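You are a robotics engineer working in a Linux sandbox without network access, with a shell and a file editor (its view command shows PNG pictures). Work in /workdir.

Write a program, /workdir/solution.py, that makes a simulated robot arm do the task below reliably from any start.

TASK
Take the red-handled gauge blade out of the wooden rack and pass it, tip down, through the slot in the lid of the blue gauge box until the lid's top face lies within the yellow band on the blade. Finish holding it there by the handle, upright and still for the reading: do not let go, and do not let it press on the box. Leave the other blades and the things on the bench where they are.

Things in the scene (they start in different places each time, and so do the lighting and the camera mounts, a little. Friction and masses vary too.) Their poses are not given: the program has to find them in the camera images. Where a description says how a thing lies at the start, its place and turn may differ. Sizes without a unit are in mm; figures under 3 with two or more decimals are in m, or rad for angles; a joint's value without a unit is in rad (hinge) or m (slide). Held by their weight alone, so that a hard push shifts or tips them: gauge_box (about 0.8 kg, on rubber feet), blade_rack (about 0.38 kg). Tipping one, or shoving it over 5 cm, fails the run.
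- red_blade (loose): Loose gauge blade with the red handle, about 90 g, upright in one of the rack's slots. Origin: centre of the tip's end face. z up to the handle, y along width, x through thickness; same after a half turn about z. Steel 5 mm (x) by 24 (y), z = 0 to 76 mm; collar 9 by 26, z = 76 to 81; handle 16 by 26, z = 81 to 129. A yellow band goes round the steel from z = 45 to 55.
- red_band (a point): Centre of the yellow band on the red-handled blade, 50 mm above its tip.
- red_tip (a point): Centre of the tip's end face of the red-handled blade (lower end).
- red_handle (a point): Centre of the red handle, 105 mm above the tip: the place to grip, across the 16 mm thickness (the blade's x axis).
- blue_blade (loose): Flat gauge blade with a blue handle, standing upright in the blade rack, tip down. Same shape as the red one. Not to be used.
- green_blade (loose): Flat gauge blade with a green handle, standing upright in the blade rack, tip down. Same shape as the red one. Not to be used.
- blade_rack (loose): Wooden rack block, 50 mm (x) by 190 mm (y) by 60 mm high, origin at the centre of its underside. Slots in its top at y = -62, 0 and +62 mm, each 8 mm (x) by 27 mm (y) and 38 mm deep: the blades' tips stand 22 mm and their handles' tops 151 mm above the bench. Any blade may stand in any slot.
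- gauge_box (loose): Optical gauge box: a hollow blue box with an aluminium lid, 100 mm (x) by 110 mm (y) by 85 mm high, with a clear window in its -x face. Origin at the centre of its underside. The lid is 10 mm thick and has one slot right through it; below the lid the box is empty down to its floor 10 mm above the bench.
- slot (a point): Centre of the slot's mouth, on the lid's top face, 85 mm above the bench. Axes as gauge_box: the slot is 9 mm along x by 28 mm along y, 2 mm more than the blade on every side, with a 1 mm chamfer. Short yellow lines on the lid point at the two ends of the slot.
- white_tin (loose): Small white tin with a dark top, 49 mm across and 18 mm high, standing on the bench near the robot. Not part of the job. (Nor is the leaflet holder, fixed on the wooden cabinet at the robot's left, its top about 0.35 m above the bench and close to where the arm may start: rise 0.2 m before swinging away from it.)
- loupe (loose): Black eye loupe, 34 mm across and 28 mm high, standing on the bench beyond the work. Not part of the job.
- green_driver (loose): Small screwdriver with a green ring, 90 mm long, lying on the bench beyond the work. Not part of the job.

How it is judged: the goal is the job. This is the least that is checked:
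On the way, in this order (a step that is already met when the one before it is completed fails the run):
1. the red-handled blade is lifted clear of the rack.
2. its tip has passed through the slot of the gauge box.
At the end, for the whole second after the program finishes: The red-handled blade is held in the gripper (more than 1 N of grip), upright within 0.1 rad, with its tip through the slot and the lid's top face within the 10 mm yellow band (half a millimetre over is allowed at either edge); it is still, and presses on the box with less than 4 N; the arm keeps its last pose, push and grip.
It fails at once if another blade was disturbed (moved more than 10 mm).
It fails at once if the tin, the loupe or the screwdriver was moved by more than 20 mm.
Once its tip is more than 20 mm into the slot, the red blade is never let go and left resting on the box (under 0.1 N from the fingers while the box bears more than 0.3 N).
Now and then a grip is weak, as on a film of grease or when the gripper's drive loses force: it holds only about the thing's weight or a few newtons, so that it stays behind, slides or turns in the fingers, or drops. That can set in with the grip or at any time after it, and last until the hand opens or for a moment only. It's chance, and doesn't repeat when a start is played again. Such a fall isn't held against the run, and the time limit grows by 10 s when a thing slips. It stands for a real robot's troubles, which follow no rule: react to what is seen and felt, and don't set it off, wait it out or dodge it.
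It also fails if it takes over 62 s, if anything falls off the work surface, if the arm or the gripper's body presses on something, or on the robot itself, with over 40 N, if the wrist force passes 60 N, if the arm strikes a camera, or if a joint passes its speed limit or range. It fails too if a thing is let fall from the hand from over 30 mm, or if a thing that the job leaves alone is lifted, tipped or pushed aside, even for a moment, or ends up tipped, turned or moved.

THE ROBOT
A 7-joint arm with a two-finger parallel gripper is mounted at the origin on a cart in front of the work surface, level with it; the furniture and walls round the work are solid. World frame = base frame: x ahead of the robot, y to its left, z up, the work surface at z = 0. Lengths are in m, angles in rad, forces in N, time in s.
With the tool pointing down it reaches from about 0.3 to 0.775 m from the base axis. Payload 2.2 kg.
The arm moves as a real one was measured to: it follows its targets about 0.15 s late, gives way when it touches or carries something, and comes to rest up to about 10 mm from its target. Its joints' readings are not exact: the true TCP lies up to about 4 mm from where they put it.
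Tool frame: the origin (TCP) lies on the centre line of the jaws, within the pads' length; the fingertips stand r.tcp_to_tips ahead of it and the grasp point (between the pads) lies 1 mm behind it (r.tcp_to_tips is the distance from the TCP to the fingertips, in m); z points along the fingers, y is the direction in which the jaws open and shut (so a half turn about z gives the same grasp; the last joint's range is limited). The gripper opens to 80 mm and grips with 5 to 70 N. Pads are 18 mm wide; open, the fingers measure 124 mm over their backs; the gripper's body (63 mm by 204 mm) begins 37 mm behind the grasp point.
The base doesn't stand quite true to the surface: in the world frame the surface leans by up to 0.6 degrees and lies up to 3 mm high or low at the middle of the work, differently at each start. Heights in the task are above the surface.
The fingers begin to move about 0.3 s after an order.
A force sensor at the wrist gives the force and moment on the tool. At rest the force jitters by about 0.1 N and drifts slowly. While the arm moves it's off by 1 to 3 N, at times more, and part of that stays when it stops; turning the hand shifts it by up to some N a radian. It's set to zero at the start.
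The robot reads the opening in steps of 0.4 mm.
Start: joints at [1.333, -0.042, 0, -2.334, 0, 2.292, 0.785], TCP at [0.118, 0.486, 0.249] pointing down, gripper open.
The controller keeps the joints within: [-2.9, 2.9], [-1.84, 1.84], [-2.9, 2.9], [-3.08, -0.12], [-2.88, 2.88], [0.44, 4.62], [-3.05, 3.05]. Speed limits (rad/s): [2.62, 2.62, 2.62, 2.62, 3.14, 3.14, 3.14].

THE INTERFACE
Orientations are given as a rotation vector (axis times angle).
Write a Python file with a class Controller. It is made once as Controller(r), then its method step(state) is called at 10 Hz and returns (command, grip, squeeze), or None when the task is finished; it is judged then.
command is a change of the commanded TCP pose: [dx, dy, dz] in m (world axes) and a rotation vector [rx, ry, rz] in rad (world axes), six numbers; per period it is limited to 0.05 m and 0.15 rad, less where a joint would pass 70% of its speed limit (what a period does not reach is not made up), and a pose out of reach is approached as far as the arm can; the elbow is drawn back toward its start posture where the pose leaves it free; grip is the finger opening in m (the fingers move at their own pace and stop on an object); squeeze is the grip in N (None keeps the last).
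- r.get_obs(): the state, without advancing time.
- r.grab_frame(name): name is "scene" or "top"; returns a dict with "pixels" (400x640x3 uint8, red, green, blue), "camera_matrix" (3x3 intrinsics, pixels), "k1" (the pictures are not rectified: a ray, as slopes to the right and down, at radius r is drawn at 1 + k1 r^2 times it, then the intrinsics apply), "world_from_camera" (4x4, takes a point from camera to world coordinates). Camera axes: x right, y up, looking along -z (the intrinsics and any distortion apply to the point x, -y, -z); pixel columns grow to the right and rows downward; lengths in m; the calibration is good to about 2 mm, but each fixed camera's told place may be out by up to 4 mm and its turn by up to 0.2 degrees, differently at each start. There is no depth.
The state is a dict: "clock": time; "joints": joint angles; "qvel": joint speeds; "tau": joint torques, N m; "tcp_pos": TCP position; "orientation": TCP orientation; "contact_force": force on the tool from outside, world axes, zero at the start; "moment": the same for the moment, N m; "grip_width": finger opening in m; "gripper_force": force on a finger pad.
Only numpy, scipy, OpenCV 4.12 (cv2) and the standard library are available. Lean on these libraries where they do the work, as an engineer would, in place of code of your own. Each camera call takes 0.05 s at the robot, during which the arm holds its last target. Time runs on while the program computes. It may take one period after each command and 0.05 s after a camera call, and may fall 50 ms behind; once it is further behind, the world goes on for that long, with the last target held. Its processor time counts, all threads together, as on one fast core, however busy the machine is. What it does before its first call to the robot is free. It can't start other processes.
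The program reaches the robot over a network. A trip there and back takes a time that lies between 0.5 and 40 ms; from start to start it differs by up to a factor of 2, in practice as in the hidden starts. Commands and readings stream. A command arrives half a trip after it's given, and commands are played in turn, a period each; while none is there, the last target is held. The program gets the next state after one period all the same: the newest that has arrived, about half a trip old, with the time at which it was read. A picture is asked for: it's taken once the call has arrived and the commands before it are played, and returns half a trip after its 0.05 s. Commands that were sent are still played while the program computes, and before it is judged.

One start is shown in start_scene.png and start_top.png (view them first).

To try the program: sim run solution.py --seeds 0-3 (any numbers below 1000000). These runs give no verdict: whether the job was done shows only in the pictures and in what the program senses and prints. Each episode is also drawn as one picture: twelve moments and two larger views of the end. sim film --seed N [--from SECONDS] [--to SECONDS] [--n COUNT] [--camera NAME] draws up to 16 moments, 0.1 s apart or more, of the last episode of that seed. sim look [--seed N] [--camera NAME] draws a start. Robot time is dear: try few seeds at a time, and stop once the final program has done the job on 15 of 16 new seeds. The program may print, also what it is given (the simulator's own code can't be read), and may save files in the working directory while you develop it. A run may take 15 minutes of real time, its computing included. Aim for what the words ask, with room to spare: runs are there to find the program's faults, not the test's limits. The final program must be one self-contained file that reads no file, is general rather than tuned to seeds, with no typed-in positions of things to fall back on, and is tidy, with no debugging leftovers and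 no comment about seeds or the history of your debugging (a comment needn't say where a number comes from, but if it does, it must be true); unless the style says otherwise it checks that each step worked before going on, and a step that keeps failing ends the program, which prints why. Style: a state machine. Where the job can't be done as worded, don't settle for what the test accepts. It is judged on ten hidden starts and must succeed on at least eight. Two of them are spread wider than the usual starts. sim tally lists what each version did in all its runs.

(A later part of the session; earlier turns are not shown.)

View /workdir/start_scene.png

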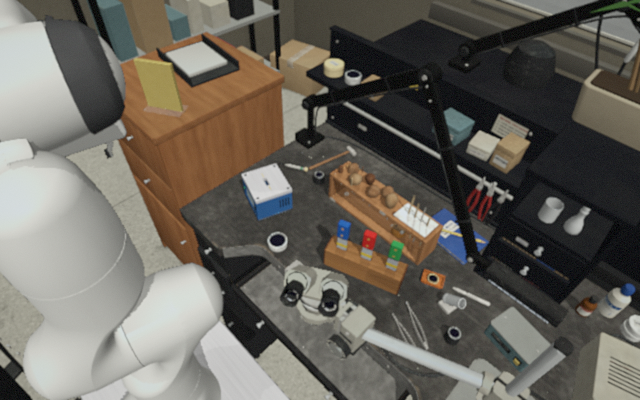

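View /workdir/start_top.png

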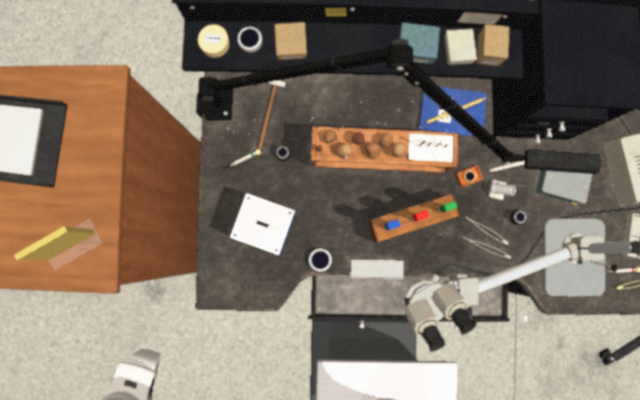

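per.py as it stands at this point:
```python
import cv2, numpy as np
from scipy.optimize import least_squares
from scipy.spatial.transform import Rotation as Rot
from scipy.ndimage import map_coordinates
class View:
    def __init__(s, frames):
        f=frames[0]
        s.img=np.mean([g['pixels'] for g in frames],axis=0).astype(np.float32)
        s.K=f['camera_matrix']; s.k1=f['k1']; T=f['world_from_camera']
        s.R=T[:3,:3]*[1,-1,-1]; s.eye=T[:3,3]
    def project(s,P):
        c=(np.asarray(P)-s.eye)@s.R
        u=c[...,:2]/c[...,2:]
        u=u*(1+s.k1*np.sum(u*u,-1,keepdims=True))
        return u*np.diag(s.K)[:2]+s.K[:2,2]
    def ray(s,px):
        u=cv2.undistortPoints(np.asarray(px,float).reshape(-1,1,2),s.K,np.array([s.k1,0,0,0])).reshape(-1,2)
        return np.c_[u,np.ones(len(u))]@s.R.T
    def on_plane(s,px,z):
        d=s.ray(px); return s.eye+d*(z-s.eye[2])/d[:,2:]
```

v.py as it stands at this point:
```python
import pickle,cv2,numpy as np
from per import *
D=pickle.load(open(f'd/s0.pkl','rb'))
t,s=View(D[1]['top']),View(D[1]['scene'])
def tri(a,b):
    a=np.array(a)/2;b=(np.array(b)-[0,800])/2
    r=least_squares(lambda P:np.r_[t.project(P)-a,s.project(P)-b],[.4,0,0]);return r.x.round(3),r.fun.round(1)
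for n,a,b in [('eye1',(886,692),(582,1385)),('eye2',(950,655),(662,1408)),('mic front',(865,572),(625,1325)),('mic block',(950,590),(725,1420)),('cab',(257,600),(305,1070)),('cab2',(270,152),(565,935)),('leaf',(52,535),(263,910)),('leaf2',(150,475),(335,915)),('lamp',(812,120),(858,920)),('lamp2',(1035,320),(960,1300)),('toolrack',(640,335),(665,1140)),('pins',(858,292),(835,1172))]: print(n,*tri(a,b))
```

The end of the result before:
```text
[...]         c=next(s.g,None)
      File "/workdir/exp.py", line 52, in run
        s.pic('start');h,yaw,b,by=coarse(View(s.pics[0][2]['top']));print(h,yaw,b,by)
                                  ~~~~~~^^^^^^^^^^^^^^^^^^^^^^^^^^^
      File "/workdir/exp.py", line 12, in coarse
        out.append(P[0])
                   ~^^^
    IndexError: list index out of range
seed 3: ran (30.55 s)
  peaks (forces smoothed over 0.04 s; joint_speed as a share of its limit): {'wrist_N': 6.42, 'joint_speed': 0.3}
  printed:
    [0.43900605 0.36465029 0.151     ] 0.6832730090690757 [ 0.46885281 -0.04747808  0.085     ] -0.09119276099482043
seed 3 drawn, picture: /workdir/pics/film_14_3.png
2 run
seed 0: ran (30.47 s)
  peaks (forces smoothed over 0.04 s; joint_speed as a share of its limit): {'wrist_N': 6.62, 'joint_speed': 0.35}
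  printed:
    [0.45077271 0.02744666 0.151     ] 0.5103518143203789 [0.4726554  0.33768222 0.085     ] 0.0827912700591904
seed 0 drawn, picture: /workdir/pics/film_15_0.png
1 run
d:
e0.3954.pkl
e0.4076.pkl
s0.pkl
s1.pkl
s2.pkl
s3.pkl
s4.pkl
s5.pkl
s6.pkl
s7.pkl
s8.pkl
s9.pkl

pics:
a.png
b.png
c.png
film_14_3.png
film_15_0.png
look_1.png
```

```bash
cd /workdir; cat > v.py <<'E'
import pickle,cv2,numpy as np
from per import *
np.set_printoptions(precision=1,suppress=True,linewidth=200)
rows=[]
for f in ('e0.3954','e0.4076'):
    log,pics=pickle.load(open(f'd/{f}.pkl','rb'))
    row=[]
    for tag,st,fr in pics[1:]:
        v=View(fr['scene']);c=v.project(st['tcp_pos']-[0,0,.05]).astype(int)
        row.append(cv2.resize(v.img[c[1]-45:c[1]+45,c[0]-40:c[0]+40,::-1],None,fx=6,fy=6,interpolation=cv2.INTER_CUBIC))
    rows+= [np.hstack(row[:3]),np.hstack(row[3:])]
cv2.imwrite('pics/a.png',np.vstack(rows).clip(0,255).astype(np.uint8))
log,pics=pickle.load(open(f'd/e0.3954.pkl','rb'))
for st,p,R,tag in log[30:]:
    print('%5.2f %-7s'%(st['clock'],tag),p*1000,st['tcp_pos']*1000,(Rot.from_rotvec(st['orientation'])*Rot.from_rotvec(R).inv()).as_rotvec()*1000,st['contact_force'],'%.1f %.1f'%(st['grip_width']*1000,st['gripper_force']))
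E
python3 v.py > o.txt; head -135 o.txt; python3 -c "import matplotlib"
```

```bash
cd /workdir; tail -n +136 o.txt
```

View /workdir/pics/a.png

View /workdir/pics/film_14_3.png

```text
 3.29 swing   [392.3 382.1 343.7] [345.4 391.7 359.4] [  -6.    11.5 -172.3] [-0.3 -0.4 -1.1] 49.9 0.0
 3.39 swing   [405.6 377.1 338.7] [361.9 384.7 353.2] [  -7.     6.8 -158.9] [-1.3 -1.5 -0.7] 49.9 0.0
 3.49 swing   [416.9 372.9 334.4] [377.6 378.4 347.7] [  -9.6    1.8 -143. ] [-0.6 -0.4  0.3] 49.9 0.0
 3.59 swing   [426.2 369.4 330.9] [392.  372.9 342.4] [ -13.1   -2.4 -124.9] [-0.6  0.3  0.6] 49.9 0.0
 3.69 swing   [433.2 366.8 328.2] [404.4 368.4 337.5] [ -15.    -3.4 -105.2] [0.4 0.6 0.3] 49.9 0.0
 3.79 swing   [437.5 365.2 326.6] [415.1 364.8 333.3] [-16.   -2.8 -83.7] [ 0.5  1.1 -0.2] 49.9 0.0
 3.89 swing   [439.  364.7 326. ] [423.9 361.8 330. ] [-16.5  -1.7 -60.3] [-0.3  0.3 -0.3] 49.9 0.0
 3.99 down    [439.  364.7 323. ] [430.4 359.6 327.6] [-17.   -0.5 -39.4] [ 0.3 -0.5 -0. ] 49.9 0.0
 4.09 down    [439.  364.7 314.9] [434.3 358.6 326.3] [-17.3   0.6 -25.5] [-0.1  0.1  0.2] 49.9 0.0
 4.19 down    [439.  364.7 302.6] [435.2 359.  325.3] [-17.7   1.5 -17.7] [-0.   0.4 -0.3] 49.9 0.0
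 4.29 down    [439.  364.7 287.1] [435.1 360.1 322.7] [-19.1   2.6 -13.9] [0.4 0.1 0.9] 49.9 0.0
 4.39 down    [439.  364.7 269.6] [435.3 361.1 315.1] [-21.2   4.  -12.3] [-0.6 -0.   1. ] 49.9 0.0
 4.49 down    [439.  364.7 251. ] [435.6 361.1 301.1] [-24.3   6.2 -11.7] [-0.5  1.1  0.5] 49.9 0.0
 4.59 down    [439.  364.7 232.4] [435.9 361.  283.4] [-27.2   8.1 -11.4] [0.3 0.4 0.7] 49.9 0.0
 4.69 down    [439.  364.7 214.9] [435.9 360.9 264.4] [-29.    9.2 -11. ] [0.2 0.3 0.6] 49.9 0.0
 4.79 down    [439.  364.7 199.4] [435.8 360.9 245.5] [-29.8   9.5 -10.6] [-0.2 -0.2 -1.2] 49.9 0.0
 4.89 down    [439.  364.7 187.1] [435.7 360.8 227.3] [-30.    9.5 -10.3] [-0.2  1.8 -0.9] 49.9 0.0
 4.99 down    [439.  364.7 179. ] [435.6 360.7 210.5] [-29.9   9.1 -10. ] [-1.2 -0.1 -0.8] 49.9 0.0
 5.09 down    [439.  364.7 176. ] [435.7 360.7 195.9] [-29.6   8.6  -9.8] [-0.6 -1.  -0.5] 49.9 0.0
 5.19 down    [439.  364.7 176. ] [436.1 360.9 184.8] [-29.1   7.8  -9.6] [-0.5  0.1 -0.1] 49.9 0.0
 5.29 down    [439.  364.7 176. ] [436.6 361.2 178.1] [-28.4   6.8  -9.4] [-0.1 -0.1 -1.4] 49.9 0.0
 5.39 down    [439.  364.7 176. ] [437.1 361.7 176.1] [-26.5   6.   -9.5] [-0.5  0.1 -0.5] 49.9 0.0
 5.49 down    [439.  364.7 176. ] [437.3 362.  176.1] [-24.3   5.7  -9.8] [-0.3 -0.  -0.3] 49.9 0.0
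 5.59 down    [439.  364.7 176. ] [437.4 362.1 176.1] [-22.8   6.2 -10. ] [-0.4 -0.  -0.2] 49.9 0.0
 5.69 down    [439.  364.7 176. ] [437.3 362.2 176. ] [-21.6   7.  -10.2] [-0.6  0.1 -0.2] 49.9 0.0
 5.79 down    [439.  364.7 176. ] [437.2 362.4 175.9] [-20.5   7.9 -10.2] [-0.5  0.1 -0.2] 49.9 0.0
 5.89 down    [439.  364.7 176. ] [437.1 362.5 175.8] [-19.5   8.7 -10.3] [-0.5  0.4 -0.2] 49.9 0.0
 5.99 servo   [439.5 365.2 176.1] [437.1 362.6 175.7] [-23.   11.9 -13.1] [-0.6  0.2 -0.2] 49.9 0.0
 6.09 servo   [440.  365.6 176.2] [437.  362.7 175.6] [-26.4  15.2 -15.8] [-0.5  0.  -0.1] 49.9 0.0
 6.19 servo   [440.4 366.  176.3] [437.2 363.1 175.7] [-28.2  17.1 -18.6] [-0.2  0.   0.1] 49.9 0.0
 6.29 servo   [440.7 366.3 176.3] [437.8 363.7 175.9] [-27.8  17.1 -20.8] [-0.7  0.4 -0.1] 49.9 0.0
 6.39 servo   [440.9 366.4 176.2] [438.4 364.2 176.2] [-26.3  16.1 -21.3] [-0.4  0.3 -0.5] 49.9 0.0
 6.49 servo   [440.9 366.4 176.1] [439.1 364.7 176.4] [-24.3  14.9 -20.6] [-0.4 -0.1 -0.1] 49.9 0.0
 6.59 servo   [440.8 366.3 176. ] [439.5 365.1 176.6] [-22.3  14.1 -19.3] [-0.3  0.2  0.3] 49.9 0.0
 6.69 servo   [440.5 366.1 175.8] [439.8 365.3 176.7] [-20.3  13.7 -17.9] [-0.6  0.5 -0.3] 49.9 0.0
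 6.79 servo   [440.3 365.9 175.7] [439.9 365.5 176.6] [-18.6  13.8 -16.6] [-0.3  0.3 -0.2] 49.9 0.0
 6.89 servo   [440.1 365.7 175.6] [439.8 365.5 176.4] [-17.   14.3 -15.8] [-0.3 -0.1 -0.3] 49.9 0.0
 6.99 servo   [440.  365.4 175.6] [439.6 365.5 176. ] [-15.5  15.1 -15.5] [-0.2 -0.1 -0.4] 49.9 0.0
 7.09 servo   [439.9 365.2 175.7] [439.3 365.5 175.7] [-14.   16.2 -15.4] [-0.2 -0.1 -0. ] 49.9 0.0
 7.19 servo   [439.9 365.  175.8] [439.2 365.5 175.5] [-12.5  17.3 -15.4] [-0.7 -0.  -0.2] 49.9 0.0
 7.29 servo   [439.8 364.8 175.9] [439.1 365.4 175.4] [-10.9  18.7 -15.5] [-0.8 -0.2 -0.3] 49.9 0.0
 7.39 servo   [439.8 364.6 176.1] [439.  365.4 175.3] [ -9.3  20.1 -15.6] [-0.5 -0.  -0.1] 49.9 0.0
 7.49 down2   [439.8 364.6 174.7] [439.  365.5 175.3] [ -8.9  20.4 -15.6] [-0.5 -0.2 -0.1] 49.9 0.0
 7.89 down2   [439.8 364.6 170.9] [438.9 365.5 175.2] [ -8.2  21.2 -15.8] [-0.6  0.2 -0.4] 49.9 0.0
 7.99 down2   [439.8 364.6 165.3] [438.8 365.5 175.1] [ -8.1  21.4 -15.7] [-0.5  0.  -0. ] 49.9 0.0
 8.09 down2   [439.8 364.6 158.5] [438.2 365.1 174.1] [ -7.8  21.6 -15.7] [-0.2  0.2  0.3] 49.9 0.0
 8.19 down2   [439.8 364.6 151.1] [437.  364.1 171.6] [ -7.5  21.7 -15.9] [-0.7 -0.6  0.1] 49.9 0.0
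 8.29 down2   [439.8 364.6 143.7] [435.9 363.2 167. ] [ -7.3  21.6 -16. ] [-1.   0.4  1. ] 49.9 0.0
 8.39 down2   [439.8 364.6 136.9] [435.4 362.6 160.1] [ -7.8  21.3 -16.1] [-1.3 -1.1  1.2] 49.9 0.0
 8.49 down2   [439.8 364.6 131.3] [435.3 362.5 152. ] [ -8.6  21.1 -16. ] [-0.2 -0.4 -0.4] 49.9 0.0
 8.59 down2   [439.8 364.6 127.5] [435.5 362.5 144. ] [ -9.4  20.8 -16. ] [-0.1  0.1  0.1] 49.9 0.0
 8.69 down2   [439.8 364.6 126.1] [435.8 362.7 137.1] [ -9.8  20.3 -16. ] [-0.2  0.5 -0.1] 49.9 0.0
 8.79 down2   [439.8 364.6 126.1] [436.  362.8 131.9] [ -9.8  19.9 -16. ] [-0.5  0.2 -0.4] 49.9 0.0
 8.89 down2   [439.8 364.6 126.1] [436.1 362.9 128.7] [ -9.3  19.4 -16. ] [-0.2  0.  -0.8] 49.9 0.0
 8.99 down2   [439.8 364.6 126.1] [436.2 363.1 127.8] [ -8.5  19.  -16.1] [-0.2  0.2 -0.4] 49.9 0.0
 9.09 down2   [439.8 364.6 126.1] [436.3 363.2 127.9] [ -7.6  18.7 -16.2] [-0.5  0.1 -0. ] 49.9 0.0
 9.19 servo2  [440.5 365.  125.7] [436.3 363.3 127.9] [ -5.2  19.3 -16.5] [-0.5 -0.1 -0.2] 49.9 0.0
 9.29 servo2  [441.2 365.3 125.2] [436.3 363.3 127.9] [ -3.   20.2 -16.8] [-0.6 -0.  -0.1] 49.9 0.0
 9.39 servo2  [441.8 365.6 124.7] [436.3 363.3 127.9] [ -0.9  21.1 -16.9] [-0.6  0.  -0.3] 49.9 0.0
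 9.49 servo2  [442.5 366.  124.2] [436.4 363.2 127.9] [  0.3  21.2 -15.6] [-0.6 -0.1 -0.2] 49.9 0.0
 9.59 servo2  [443.1 366.4 123.8] [436.5 363.1 127.9] [  0.8  20.7 -13.3] [-0.7 -0.2  0.2] 49.9 0.0
 9.69 servo2  [443.7 366.8 123.3] [436.6 363.  127.8] [  0.8  20.  -10.3] [-0.5 -0.  -0.1] 49.9 0.0
 9.79 servo2  [444.3 367.2 123. ] [436.8 362.9 127.5] [ 0.5 19.3 -7.1] [-0.7  0.2  0. ] 49.9 0.0
 9.89 servo2  [444.7 367.6 122.7] [437.2 363.2 127.1] [ 0.3 18.5 -3.8] [-0.5 -0.1  0. ] 49.9 0.0
 9.99 servo2  [445.  367.9 122.5] [437.9 363.6 126.7] [ 0.4 17.6 -0.7] [-0.6 -0.1 -0.8] 49.9 0.0
10.09 servo2  [445.1 368.  122.5] [438.6 364.1 126.2] [ 0.6 16.7  2.2] [-0.5  0.2 -0.1] 49.9 0.0
10.19 servo2  [445.  368.  122.5] [439.2 364.5 125.8] [ 1.  16.   4.7] [-0.5  0.2 -0.2] 49.9 0.0
10.29 servo2  [444.9 368.  122.6] [439.6 364.9 125.5] [ 1.7 15.3  7.2] [-0.4 -0.4 -0.1] 49.9 0.0
10.39 close   [444.9 368.  122.6] [439.8 365.1 125.4] [ 1.9 15.3  7.1] [-0.6  0.2 -0.1] 49.9 0.0
10.79 close   [444.9 368.  122.6] [439.9 365.2 125.5] [ 2.3 15.2  5.1] [-0.8  0.3 -0.3] 49.9 0.0
10.89 close   [444.9 368.  122.6] [439.9 365.2 125.5] [ 2.2 15.2  5. ] [-0.5 -0.  -0.3] 49.9 0.0
10.99 close   [444.9 368.  122.6] [439.9 365.2 125.5] [ 2.2 15.2  5. ] [-0.6  0.  -0.3] 49.9 0.0
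11.09 close   [444.9 368.  122.6] [439.9 365.2 125.5] [ 2.2 15.2  5. ] [-0.6  0.1 -0.3] 46.1 0.0
11.19 close   [444.9 368.  122.6] [439.9 365.2 125.5] [ 2.1 15.2  5. ] [-0.5  0.4 -0. ] 36.7 0.0
11.29 close   [444.9 368.  122.6] [439.9 365.2 125.5] [ 2.1 15.2  5. ] [-0.6  0.2 -0. ] 26.8 0.0
11.39 close   [444.9 368.  122.6] [439.9 365.3 125.5] [ 2.2 15.1  5. ] [-0.9 -0.3 -0.7] 17.0 0.5
11.49 close   [444.9 368.  122.6] [440.1 365.4 125.5] [ 2.5 14.7  4.9] [-0.6 -0.2 -0.1] 15.9 29.2
11.59 close   [444.9 368.  122.6] [440.1 365.4 125.5] [ 2.4 14.7  5. ] [-0.7 -0.  -0.2] 15.9 29.2
11.69 close   [444.9 368.  122.6] [440.1 365.4 125.5] [ 2.4 14.7  5. ] [-0.7  0.2 -0.1] 15.9 29.2
11.79 close   [444.9 368.  122.6] [440.1 365.4 125.5] [ 2.4 14.7  5. ] [-0.5 -0.   0.1] 15.9 29.2
11.89 lift    [444.9 368.  123.4] [440.1 365.4 125.5] [ 2.4 14.7  5. ] [-0.6  0.2 -0.1] 15.9 29.2
12.30 lift    [444.9 368.  125.6] [440.2 365.4 125.5] [ 2.4 14.7  5. ] [-0.7  0.   0. ] 15.9 29.2
12.40 lift    [444.9 368.  128.9] [440.2 365.4 125.5] [ 2.5 14.7  5. ] [-0.6 -0.1 -0.2] 15.9 29.2
12.50 lift    [444.9 368.  133.2] [440.3 365.5 125.7] [ 2.7 14.4  5. ] [-0.5 -0.1 -1.1] 15.9 29.2
12.60 lift    [444.9 368.  138.2] [441.  366.1 126.4] [ 3.8 12.8  5.1] [-0.6 -0.  -1.1] 15.9 29.2
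12.70 lift    [444.9 368.  143.8] [442.1 367.1 127.6] [ 5.7 10.4  5.2] [-1.2 -0.1 -1.5] 15.9 29.2
12.80 lift    [444.9 368.  149.6] [443.6 368.3 129.4] [8.5 7.  5.1] [-1.  -0.7 -1.5] 15.9 29.2
12.90 lift    [444.9 368.  155.6] [445.3 369.7 132.8] [12.8  1.9  5.1] [-0.2  0.2 -1.9] 15.9 29.2
13.00 lift    [444.9 368.  161.5] [446.1 370.6 138.1] [15.5 -0.8  5.2] [-0.8 -0.1 -1.7] 15.9 29.2
13.10 lift    [444.9 368.  167.1] [446.2 370.8 144.7] [16.6 -1.4  5.2] [-1.2 -0.6 -1.5] 15.9 29.2
13.20 lift    [444.9 368.  172.1] [446.1 370.8 151.5] [17.3 -1.4  5.3] [-1.4 -0.1 -1.4] 15.9 29.2
13.30 lift    [444.9 368.  176.4] [445.9 370.7 157.8] [17.9 -1.4  5.4] [-1.8 -1.2 -1.3] 15.9 29.2
13.40 lift    [444.9 368.  179.7] [445.8 370.7 163.3] [18.3 -1.3  5.5] [-1.3 -0.6 -0.6] 15.9 29.2
13.50 lift    [444.9 368.  181.9] [446.3 371.  168.4] [19.9 -2.9  5.7] [ 0.2  0.9 -1.4] 15.9 29.2
13.60 lift    [444.9 368.  182.6] [446.5 371.2 172.4] [20.5 -3.2  5.8] [-0.5 -0.3 -2.3] 15.9 29.2
13.70 lift    [444.9 368.  182.6] [446.4 371.2 175.4] [20.4 -2.9  5.9] [-0.7  0.1 -1. ] 15.9 29.2
13.80 lift    [444.9 368.  182.6] [446.2 371.  177. ] [20.2 -2.4  5.9] [-1.  -0.3 -0.7] 15.9 29.2
13.90 lift    [444.9 368.  182.6] [446.1 370.9 177.5] [19.9 -2.   5.9] [-0.6  0.  -1.1] 15.9 29.2
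14.00 lift    [444.9 368.  182.6] [446.  370.8 177.4] [19.6 -1.7  5.9] [-0.8  0.1 -1. ] 15.9 29.2
14.10 lift    [444.9 368.  182.6] [446.  370.8 177.4] [19.5 -1.5  5.8] [-0.7  0.1 -1. ] 15.9 29.2
14.20 lift2   [444.9 368.  185.2] [446.  370.8 177.4] [19.4 -1.5  5.9] [-0.6  0.3 -1.5] 15.9 29.2
14.61 lift2   [444.9 368.  192. ] [446.  370.8 177.4] [19.5 -1.5  5.9] [-0.2  0.3 -1.1] 15.9 29.2
14.71 lift2   [444.9 368.  202.1] [446.1 370.9 177.7] [19.5 -1.6  5.9] [-0.7  0.2 -1.5] 15.9 29.2
14.81 lift2   [444.9 368.  214.3] [446.5 371.3 180.2] [19.7 -1.8  6.1] [-0.4 -0.2 -1.6] 15.9 29.2
14.91 lift2   [444.9 368.  227.6] [447.3 372.1 187.2] [20.7 -2.5  6.3] [-0.7 -0.4 -2.1] 15.9 29.2
15.01 lift2   [444.9 368.  241. ] [447.9 372.7 198.6] [22.2 -3.2  6.4] [-1.1 -0.8 -2. ] 15.9 29.2
15.11 lift2   [444.9 368.  253.2] [448.1 373.  212.7] [23.7 -3.6  6.6] [ 0.2  0.9 -0.1] 15.9 29.2
15.21 lift2   [444.9 368.  263.3] [447.8 372.8 227.4] [25.  -3.6  6.8] [-1.5  0.6 -0.8] 15.9 29.2
15.31 lift2   [444.9 368.  270.1] [447.3 372.6 241.2] [25.7 -3.3  7.1] [-1.2 -0.2 -0.9] 15.9 29.2
15.41 lift2   [444.9 368.  272.6] [446.8 372.2 253.1] [26.1 -2.8  7.2] [-0.   1.1 -1. ] 15.9 29.2
15.51 carry   [445.1 365.  272.7] [446.4 372.  262.3] [26.  -2.1 13. ] [ 0.4  0.2 -0.8] 15.9 29.2
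15.61 carry   [445.6 356.4 272.7] [446.1 371.7 267.7] [25.3 -1.6 29.1] [-0.4  0.3 -0.9] 15.9 29.2
15.71 carry   [446.4 342.7 272.7] [446.  370.8 269. ] [23.6 -0.7 52.9] [-0.1  0.1 -0.9] 15.9 29.2
15.81 carry   [447.4 324.8 272.8] [447.3 367.6 268.5] [20.4  1.2 79.2] [-0.6  0.9 -1.6] 15.9 29.2
15.91 carry   [448.6 303.1 272.9] [450.1 359.7 267.1] [ 17.1   3.6 103.8] [-0.4  1.2 -1.8] 15.9 29.2
16.01 carry   [450.1 278.2 272.9] [453.3 345.2 266. ] [ 13.1   7.  124.9] [-0.6  0.2 -1.6] 15.9 29.2
16.11 carry   [451.6 250.9 273. ] [456.2 325.  266. ] [  9.5  10.5 142.1] [-1.1  1.2 -4.2] 15.9 29.2
16.21 carry   [453.3 221.7 273.1] [458.2 300.8 266.8] [  6.8  14.  156. ] [ 1.2 -0.1 -0.6] 15.9 29.2
16.31 carry   [455.1 191.3 273.2] [459.6 273.8 267.8] [  4.7  17.6 166.7] [-0.1 -0.1  0.3] 15.9 29.2
16.41 carry   [456.9 160.3 273.3] [460.7 244.6 268.4] [  3.2  21.4 173.8] [-3.  -0.6 -1.1] 15.9 29.2
16.51 carry   [458.7 129.2 273.4] [461.7 213.6 268.8] [  2.6  24.8 177.4] [-2.4 -0.6 -0.8] 15.9 29.2
16.61 carry   [460.4  98.8 273.5] [462.6 181.8 269.1] [  2.9  27.4 177.6] [-0.7 -0.2  0.8] 15.9 29.2
16.71 carry   [462.1  69.6 273.6] [463.5 149.9 269.4] [  4.1  28.8 174.3] [-0.1 -2.   1.2] 15.9 29.2
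16.81 carry   [463.7  42.3 273.7] [464.2 118.4 269.7] [  5.9  29.1 167.6] [-0.5  0.7 -2.9] 15.9 29.2
16.91 carry   [465.1  17.4 273.8] [464.9  88.1 270.1] [  7.9  28.5 157.3] [-1.   2.  -1.5] 15.9 29.2
17.01 carry   [466.4  -4.3 273.9] [465.5  59.5 270.4] [  9.8  27.3 142.7] [ 0.2  0.  -0.3] 15.9 29.2
17.11 carry   [467.4 -22.2 273.9] [466.2  33.2 270.6] [ 11.3  25.9 124.3] [1.  0.1 0.2] 15.9 29.2
17.21 carry   [468.2 -35.8 274. ] [466.9   9.8 270.8] [ 12.5  24.6 102. ] [ 1.3 -1.  -0.9] 15.9 29.2
17.31 carry   [468.7 -44.5 274. ] [466.8 -10.1 270.6] [13.8 24.2 76.4] [ 0.5 -1.3 -2.7] 15.9 29.2
17.41 carry   [468.9 -47.5 274. ] [466.3 -26.  270.4] [15.2 23.5 48.1] [ 0.3 -1.7 -1.9] 15.9 29.2
17.51 down3   [468.9 -47.5 272. ] [465.8 -37.3 270.5] [15.7 22.  23.8] [-0.1 -0.7 -2.3] 15.9 29.2
17.61 down3   [468.9 -47.5 266.7] [465.5 -43.9 270.6] [15.7 20.8  9.5] [-0.6 -0.2 -0.7] 15.9 29.2
17.71 down3   [468.9 -47.5 258.9] [465.4 -46.2 270.7] [15.6 20.1  4.7] [ 0.2 -0.2 -1.1] 15.9 29.2
17.81 down3   [468.9 -47.5 249.4] [465.4 -45.6 270.5] [14.6 19.5  6. ] [-0.1  0.5 -0.6] 15.9 29.2
17.91 down3   [468.9 -47.5 239. ] [464.8 -44.7 267. ] [12.6 18.8  7.8] [-1.1  0.4 -1.1] 15.9 29.2
Traceback (most recent call last):
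  File "<string>", line 1, in <module>
    import matplotlib
ModuleNotFoundError: No module named 'matplotlib'
```

```text
18.01 down3   [468.9 -47.5 228.6] [463.8 -44.9 259. ] [ 9.2 19.6  7.5] [ 0.1 -0.6 -0.7] 15.9 29.2
18.11 down3   [468.9 -47.5 219.1] [463.2 -45.5 248.3] [ 4.5 21.2  6.5] [-1.1 -0.7 -2. ] 15.9 29.2
18.21 down3   [468.9 -47.5 211.3] [463.2 -46.1 237.1] [-0.9 22.6  5.9] [ 1.  -0.5 -0.8] 15.9 29.2
18.31 down3   [468.9 -47.5 206. ] [463.4 -46.5 226.5] [-5.3 23.6  5.3] [ 0.3  1.1 -0.2] 15.9 29.2
18.41 down3   [468.9 -47.5 204. ] [463.6 -46.5 217.3] [-7.3 24.   3.1] [-0.8  0.4 -0.8] 15.9 29.2
18.51 down3   [468.9 -47.5 204. ] [464.  -46.5 210. ] [-8.4 23.9  0.6] [ 0.9  0.1 -0.7] 15.9 29.2
18.61 down3   [468.9 -47.5 204. ] [464.4 -46.5 205.5] [-9.1 23.7 -1.2] [ 0.4  0.3 -1.5] 15.9 29.2
18.71 down3   [468.9 -47.5 204. ] [464.9 -46.6 204. ] [-9.3 22.8 -2.4] [-0.1  0.3 -1.8] 15.9 29.2
18.81 down3   [468.9 -47.5 204. ] [465.2 -46.7 204.1] [-9.3 21.7 -3.1] [-0.2  0.2 -1.2] 15.9 29.2
18.91 servo3  [469.8 -47.7 204. ] [465.2 -46.8 204.1] [-11.5  26.6  -4.5] [ 0.2  0.1 -1.1] 15.9 29.2
19.01 servo3  [470.7 -47.8 203.9] [465.2 -46.8 204.1] [-13.9  31.8  -5.8] [-0.   0.1 -1.2] 15.9 29.2
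19.11 servo3  [471.5 -48.  203.9] [465.6 -46.7 204.3] [-15.5  34.8  -8.1] [-0.2  0.2 -1.3] 15.9 29.2
19.21 servo3  [472.  -48.2 203.7] [466.5 -46.8 204.7] [-15.7  34.3 -11.1] [ 0.3  0.1 -1.3] 15.9 29.2
19.31 servo3  [472.4 -48.3 203.4] [467.4 -47.  205.1] [-14.6  32.1 -12.5] [ 0.3 -0.2 -1.5] 15.9 29.2
19.41 servo3  [472.6 -48.4 203.1] [468.1 -47.3 205.2] [-12.9  29.3 -13. ] [-0.1 -0.2 -1. ] 15.9 29.2
19.51 servo3  [472.7 -48.4 202.9] [468.5 -47.4 205.1] [-11.1  26.5 -12.7] [ 0.2 -0.5 -1.4] 15.9 29.2
19.61 servo3  [472.8 -48.4 202.6] [468.6 -47.5 204.9] [ -9.5  24.  -11.8] [-0.3  0.  -1. ] 15.9 29.2
19.71 servo3  [472.8 -48.4 202.5] [468.7 -47.4 204.7] [ -8.3  22.1 -10.7] [ 0.1 -0.1 -1.2] 15.9 29.2
19.81 servo3  [472.8 -48.4 202.3] [468.7 -47.4 204.5] [-7.6 20.8 -9.7] [ 0.2 -0.2 -0.8] 15.9 29.2
19.91 servo3  [472.9 -48.4 202.2] [468.7 -47.4 204.3] [-7.3 19.9 -8.8] [-0.1  0.1 -1.1] 15.9 29.2
20.01 servo3  [472.9 -48.5 202.2] [468.7 -47.3 204.2] [-7.2 19.6 -8.2] [ 0.   0.3 -1. ] 15.9 29.2
20.11 ramp    [473.9 -48.6 202.2] [468.7 -47.3 204. ] [-7.5 19.9 -8.1] [-0.3  0.  -1.3] 15.9 29.2
20.52 ramp    [474.9 -48.7 202.2] [468.6 -47.4 203.8] [-7.9 20.3 -8.2] [-0.3  0.1 -1.1] 15.9 29.2
20.62 ramp    [475.9 -48.7 202.2] [468.7 -47.4 203.8] [-8.  20.1 -8.1] [-0.2  0.2 -1.2] 15.9 29.2
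20.72 ramp    [476.9 -48.8 202.2] [468.9 -47.4 203.8] [-8.2 19.2 -8. ] [-0.7 -0.1 -1. ] 15.9 29.2
20.82 ramp    [477.9 -48.9 202.2] [469.2 -47.4 203.6] [-8.5 18.2 -8.1] [-0.1  0.1 -0.8] 15.9 29.2
20.92 ramp    [478.9 -49.  202.2] [469.5 -47.5 203.4] [-8.6 17.1 -8.3] [-0.2  0.3 -0.8] 15.9 29.2
21.02 ramp    [479.9 -49.1 202.2] [470.  -47.5 203.3] [-8.7 16.4 -8.4] [-0.5  0.4 -1.7] 15.9 29.2
21.12 ramp    [480.9 -49.2 202.2] [470.9 -47.6 203.5] [-8.8 15.7 -8.4] [-0.1  0.1 -1. ] 15.9 29.2
21.22 ramp    [481.9 -49.3 202.2] [472.  -47.7 203.6] [-8.9 15.  -8.5] [ 0.1  0.3 -1.1] 15.9 29.2
21.32 ramp    [482.9 -49.4 202.2] [473.1 -47.8 203.5] [-9.1 14.7 -8.5] [-0.1  0.2 -1.4] 15.9 29.2
21.42 ramp    [483.9 -49.5 202.2] [474.1 -48.  203.4] [-9.2 14.3 -8.5] [-0.1  0.2 -0.9] 15.9 29.2
21.52 ramp    [484.9 -49.6 202.2] [475.2 -48.1 203.4] [-9.4 14.  -8.5] [ 0.3  0.6 -1.1] 15.9 29.2
21.62 ramp    [485.9 -49.7 202.2] [476.3 -48.2 203.4] [-9.5 13.5 -8.6] [-0.2 -0.2 -1.4] 15.9 29.2
21.72 ramp    [486.8 -49.7 202.2] [477.3 -48.3 203.3] [-9.6 13.1 -8.6] [-0.  -0.1 -0.4] 15.9 29.2
21.82 ramp    [487.8 -49.8 202.2] [478.4 -48.4 203.3] [-9.8 12.6 -8.6] [-0.1  0.1 -0.7] 15.9 29.2
21.92 ramp    [487.8 -49.8 202.2] [479.4 -48.5 203.3] [-9.9 12.1 -8.6] [-0.1 -0.  -1.2] 15.9 29.2
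22.02 ramp    [487.8 -49.8 202.2] [480.5 -48.6 203.3] [-10.   11.7  -8.6] [-0.2  0.4 -1.5] 15.9 29.2
22.12 ramp    [487.8 -49.8 202.2] [481.3 -48.7 203.2] [-10.1  11.5  -8.7] [ 0.  -0.3 -1.2] 15.9 29.2
22.22 ramp    [487.8 -49.8 202.2] [481.6 -48.8 203. ] [-10.2  11.7  -8.7] [-0.3 -0.1 -1.4] 15.9 29.2
22.32 ramp    [487.8 -49.8 202.2] [481.6 -48.8 202.9] [-10.2  11.9  -8.7] [ 0.  -0.1 -1.1] 15.9 29.2
22.42 ramp    [487.8 -49.8 202.2] [481.6 -48.8 202.9] [-10.2  11.9  -8.7] [-0.2 -0.1 -1. ] 15.9 29.2
22.52 touch   [487.8 -49.8 201.2] [481.6 -48.8 202.9] [-10.3  11.9  -8.7] [ 0.1 -0.  -1.2] 15.9 29.2
22.62 touch   [487.8 -49.8 200.2] [481.6 -48.8 202.9] [-10.3  11.9  -8.7] [ 0.1  0.1 -1. ] 15.9 29.2
22.72 touch   [487.8 -49.8 199.2] [481.6 -48.7 202.8] [-10.3  12.1  -8.7] [ 0.1  0.1 -0.8] 15.9 29.2
22.82 touch   [487.8 -49.8 198.2] [481.4 -48.7 202.2] [-10.2  13.3  -8.6] [-0.1 -0.2 -1. ] 15.9 29.2
22.92 touch   [487.8 -49.8 197.2] [481.2 -48.7 201.2] [-10.   15.5  -8.6] [-0.1  0.4 -0.6] 15.9 29.2
23.02 touch   [487.8 -49.8 196.2] [481.  -48.7 200.1] [-9.9 17.1 -8.6] [ 0.5 -0.1 -1.4] 15.9 29.2
23.12 touch   [487.8 -49.8 195.2] [481.1 -48.7 199.1] [-9.9 17.7 -8.5] [ 0.3  0.3 -1.5] 15.9 29.2
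23.22 touch   [487.8 -49.8 194.2] [481.2 -48.7 198.1] [-9.8 18.  -8.5] [ 0.2  0.  -1. ] 15.9 29.2
23.32 touch   [487.8 -49.8 193.2] [481.3 -48.7 197.1] [-9.9 18.2 -8.5] [ 0.5  0.  -0.9] 15.9 29.2
23.42 touch   [487.8 -49.8 192.2] [481.5 -48.7 196.2] [-9.9 18.4 -8.5] [ 0.3 -0.2 -1.2] 15.9 29.2
23.52 touch   [487.8 -49.8 191.2] [481.6 -48.7 195.2] [-9.9 18.7 -8.5] [ 0.2 -0.1 -1.2] 15.9 29.2
23.62 touch   [487.8 -49.8 190.2] [481.7 -48.8 194.3] [-9.9 18.8 -8.4] [ 0.1  0.2 -1.1] 15.9 29.2
23.72 touch   [487.8 -49.8 189.2] [481.8 -48.8 193.3] [-9.9 19.  -8.4] [-0.2  0.2 -1.2] 15.9 29.2
23.82 touch   [487.8 -49.8 188.2] [482.  -48.8 192.3] [-9.9 19.2 -8.4] [ 0.   0.5 -0.9] 15.9 29.2
23.92 touch   [487.8 -49.8 187.2] [482.1 -48.8 191.4] [-9.9 19.5 -8.4] [ 0.   0.5 -0.8] 15.9 29.2
24.02 touch   [487.8 -49.8 186.2] [482.2 -48.8 190.4] [-9.9 19.6 -8.4] [ 0.4  0.4 -1. ] 15.9 29.2
24.12 touch   [487.8 -49.8 185.2] [482.4 -48.8 189.4] [-9.9 19.8 -8.3] [-0.1  0.2 -1.3] 15.9 29.2
24.22 touch   [487.8 -49.8 184.2] [482.5 -48.8 188.5] [-9.9 20.  -8.3] [-0.1 -0.  -1.2] 15.9 29.2
24.32 touch   [487.8 -49.8 183.2] [482.7 -48.9 187.8] [-10.   19.3  -8.3] [-0.2 -0.1  1. ] 15.9 29.2
24.42 touch   [487.8 -49.8 182.2] [482.8 -48.9 187.8] [-9.9 18.8 -8.3] [-0.4  0.1  0.7] 15.9 29.2
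24.52 touch   [487.8 -49.8 181.2] [482.9 -48.9 187.8] [-9.8 18.6 -8.2] [-0.5  0.1  2. ] 15.9 29.2
24.62 touch   [487.8 -49.8 180.2] [483.  -49.  187.7] [-9.9 18.  -8.2] [-0.7  0.2  3.2] 15.9 29.2
24.72 touch   [487.8 -49.8 179.2] [483.2 -49.  187.7] [-9.8 17.3 -8.1] [-0.7  0.1  3.8] 15.9 29.2
24.82 touch   [487.8 -49.8 179.2] [483.3 -49.  187.6] [-9.8 16.7 -8.1] [-1.2  0.1  4.8] 15.9 29.1
24.92 touch   [487.8 -49.8 179.2] [483.7 -49.1 187.5] [-9.9 14.9 -8.1] [-0.3 -0.1  4.3] 15.9 29.5
25.02 touch   [487.8 -49.8 179.2] [484.  -49.2 187.5] [-10.   13.7  -8.1] [-1.5  0.3  6.1] 15.9 29.4
25.12 touch   [487.8 -49.8 179.2] [484.  -49.2 187.5] [-10.   13.7  -8.2] [-1.3  0.1  5.9] 15.9 29.4
25.22 touch   [487.8 -49.8 179.2] [484.  -49.2 187.5] [-10.   13.7  -8.2] [-0.9 -0.   6. ] 15.9 29.4
25.32 up      [487.8 -49.8 180.2] [484.  -49.2 187.5] [-9.9 13.7 -8.2] [-1.2  0.1  6.2] 15.9 29.4
25.73 up      [487.8 -49.8 181.2] [484.  -49.2 187.5] [-9.9 13.7 -8.2] [-1.5  0.1  6.1] 15.9 29.4
25.82 up      [487.8 -49.8 182.2] [484.  -49.2 187.5] [-9.9 13.7 -8.2] [-1.2  0.1  6.2] 15.9 29.4
25.93 up      [487.8 -49.8 183.2] [484.  -49.2 187.5] [-9.9 13.7 -8.2] [-1.1  0.2  6.2] 15.9 29.4
26.02 up      [487.8 -49.8 184.2] [484.  -49.2 187.5] [-9.8 13.7 -8.2] [-1.1  0.2  6. ] 15.9 29.4
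26.12 up      [487.8 -49.8 185.2] [484.  -49.2 187.5] [-9.8 13.6 -8.2] [-1.4  0.2  5.6] 15.9 29.4
26.23 up      [487.8 -49.8 186.2] [484.1 -49.2 187.6] [-9.8 13.6 -8.2] [-1.   0.   4.6] 15.9 29.4
26.32 up      [487.8 -49.8 187.2] [484.1 -49.1 187.6] [-9.8 13.4 -8.1] [-0.9  0.2  3.8] 15.9 29.4
26.43 up      [487.8 -49.8 188.2] [484.2 -49.1 187.6] [-9.8 13.4 -8.1] [-1.1 -0.1  2.8] 15.9 29.4
26.52 up      [487.8 -49.8 189.2] [484.2 -49.1 187.7] [-9.8 13.3 -8. ] [-0.8  0.2  1.6] 15.9 29.5
26.62 up      [487.8 -49.8 190.2] [484.3 -49.1 187.7] [-9.8 13.1 -8. ] [-0.6  0.1  0.4] 15.9 29.5
26.73 up      [487.8 -49.8 191.2] [484.3 -49.  187.8] [-9.8 13.  -7.9] [-0.2 -0.  -0.2] 15.9 29.5
26.82 up      [487.8 -49.8 192.2] [484.4 -49.  187.8] [-9.8 12.8 -7.9] [-0.1  0.  -1. ] 15.9 29.5
26.93 up      [487.8 -49.8 193.2] [484.6 -49.  188. ] [-9.8 12.4 -7.9] [-0.1  0.4 -1.3] 15.9 29.5
27.02 up      [487.8 -49.8 194.2] [485.1 -49.1 188.4] [-9.9 11.4 -7.9] [-0.1 -0.1 -1.4] 15.9 29.5
27.12 back    [486.8 -49.7 194.2] [485.7 -49.2 189. ] [-10.  10.  -8.] [-0.2  0.1 -1.1] 15.9 29.5
27.23 back    [485.9 -49.7 194.2] [486.3 -49.3 189.5] [-10.1   8.7  -8. ] [ 0.1  0.2 -1.2] 15.9 29.5
27.32 back    [484.9 -49.6 194.2] [486.6 -49.3 189.7] [-10.2   8.1  -8. ] [-0.2  0.1 -1.4] 15.9 29.5
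27.43 back    [483.9 -49.5 194.2] [486.6 -49.3 189.7] [-10.2   8.1  -8. ] [ 0.1 -0.1 -1.2] 15.9 29.5
27.52 back    [482.9 -49.4 194.2] [486.6 -49.3 189.7] [-10.1   8.1  -8.1] [-0.1 -0.1 -1.6] 15.9 29.5
27.62 back    [481.9 -49.3 194.2] [486.6 -49.3 189.7] [-10.1   8.1  -8.1] [ 0.1  0.2 -1.4] 15.9 29.5
27.73 back    [480.9 -49.2 194.2] [486.5 -49.3 189.6] [-10.1   8.3  -8.1] [ 0.2 -0.3 -0.9] 15.9 29.5
27.82 back    [479.9 -49.1 194.2] [485.9 -49.2 189.2] [-10.    9.4  -8.1] [ 0.1 -0.  -1.3] 15.9 29.5
27.93 back    [478.9 -49.  194.2] [485.1 -49.2 188.9] [-9.8 10.6 -8.1] [ 0.5 -0.1 -1.8] 15.9 29.5
28.02 back    [477.9 -48.9 194.2] [484.1 -49.1 188.8] [-9.7 11.2 -8.1] [-0.2 -0.1 -1.5] 15.9 29.5
28.12 back    [476.9 -48.8 194.2] [483.1 -49.  188.9] [-9.6 11.5 -8.2] [ 0.1 -0.4 -1.5] 15.9 29.5
28.23 back    [475.9 -48.7 194.2] [482.  -48.8 189.1] [-9.5 11.9 -8.2] [ 0.1 -0.4 -1.7] 15.9 29.5
28.32 back    [474.9 -48.7 194.2] [480.8 -48.7 189.1] [-9.3 12.3 -8.2] [-0.   0.  -0.9] 15.9 29.5
28.43 back    [473.9 -48.6 194.2] [479.8 -48.6 189.1] [-9.2 12.9 -8.2] [ 0.5  0.2 -0.7] 15.9 29.5
28.52 back    [472.9 -48.5 194.2] [478.7 -48.5 189.1] [-9.1 13.4 -8.2] [ 0.2  0.4 -1.3] 15.9 29.5
28.62 back    [472.9 -48.5 194.2] [477.6 -48.4 189.1] [-8.9 14.  -8.2] [ 0.4 -0.1 -1.4] 15.9 29.5
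28.73 back    [472.9 -48.5 194.2] [476.6 -48.3 189.2] [-8.8 14.5 -8.3] [ 0.   0.3 -1.1] 15.9 29.5
28.82 back    [472.9 -48.5 194.2] [475.8 -48.2 189.3] [-8.7 14.7 -8.2] [-0.1  0.5 -1.4] 15.9 29.5
28.93 back    [472.9 -48.5 194.2] [475.5 -48.2 189.4] [-8.7 14.5 -8.2] [-0.  -0.  -1.2] 15.9 29.5
29.02 back    [472.9 -48.5 194.2] [475.4 -48.2 189.5] [-8.7 14.4 -8.3] [ 0.3  0.3 -1.4] 15.9 29.5
29.12 back    [472.9 -48.5 194.2] [475.4 -48.2 189.5] [-8.7 14.4 -8.2] [ 0.   0.  -1.2] 15.9 29.5
```

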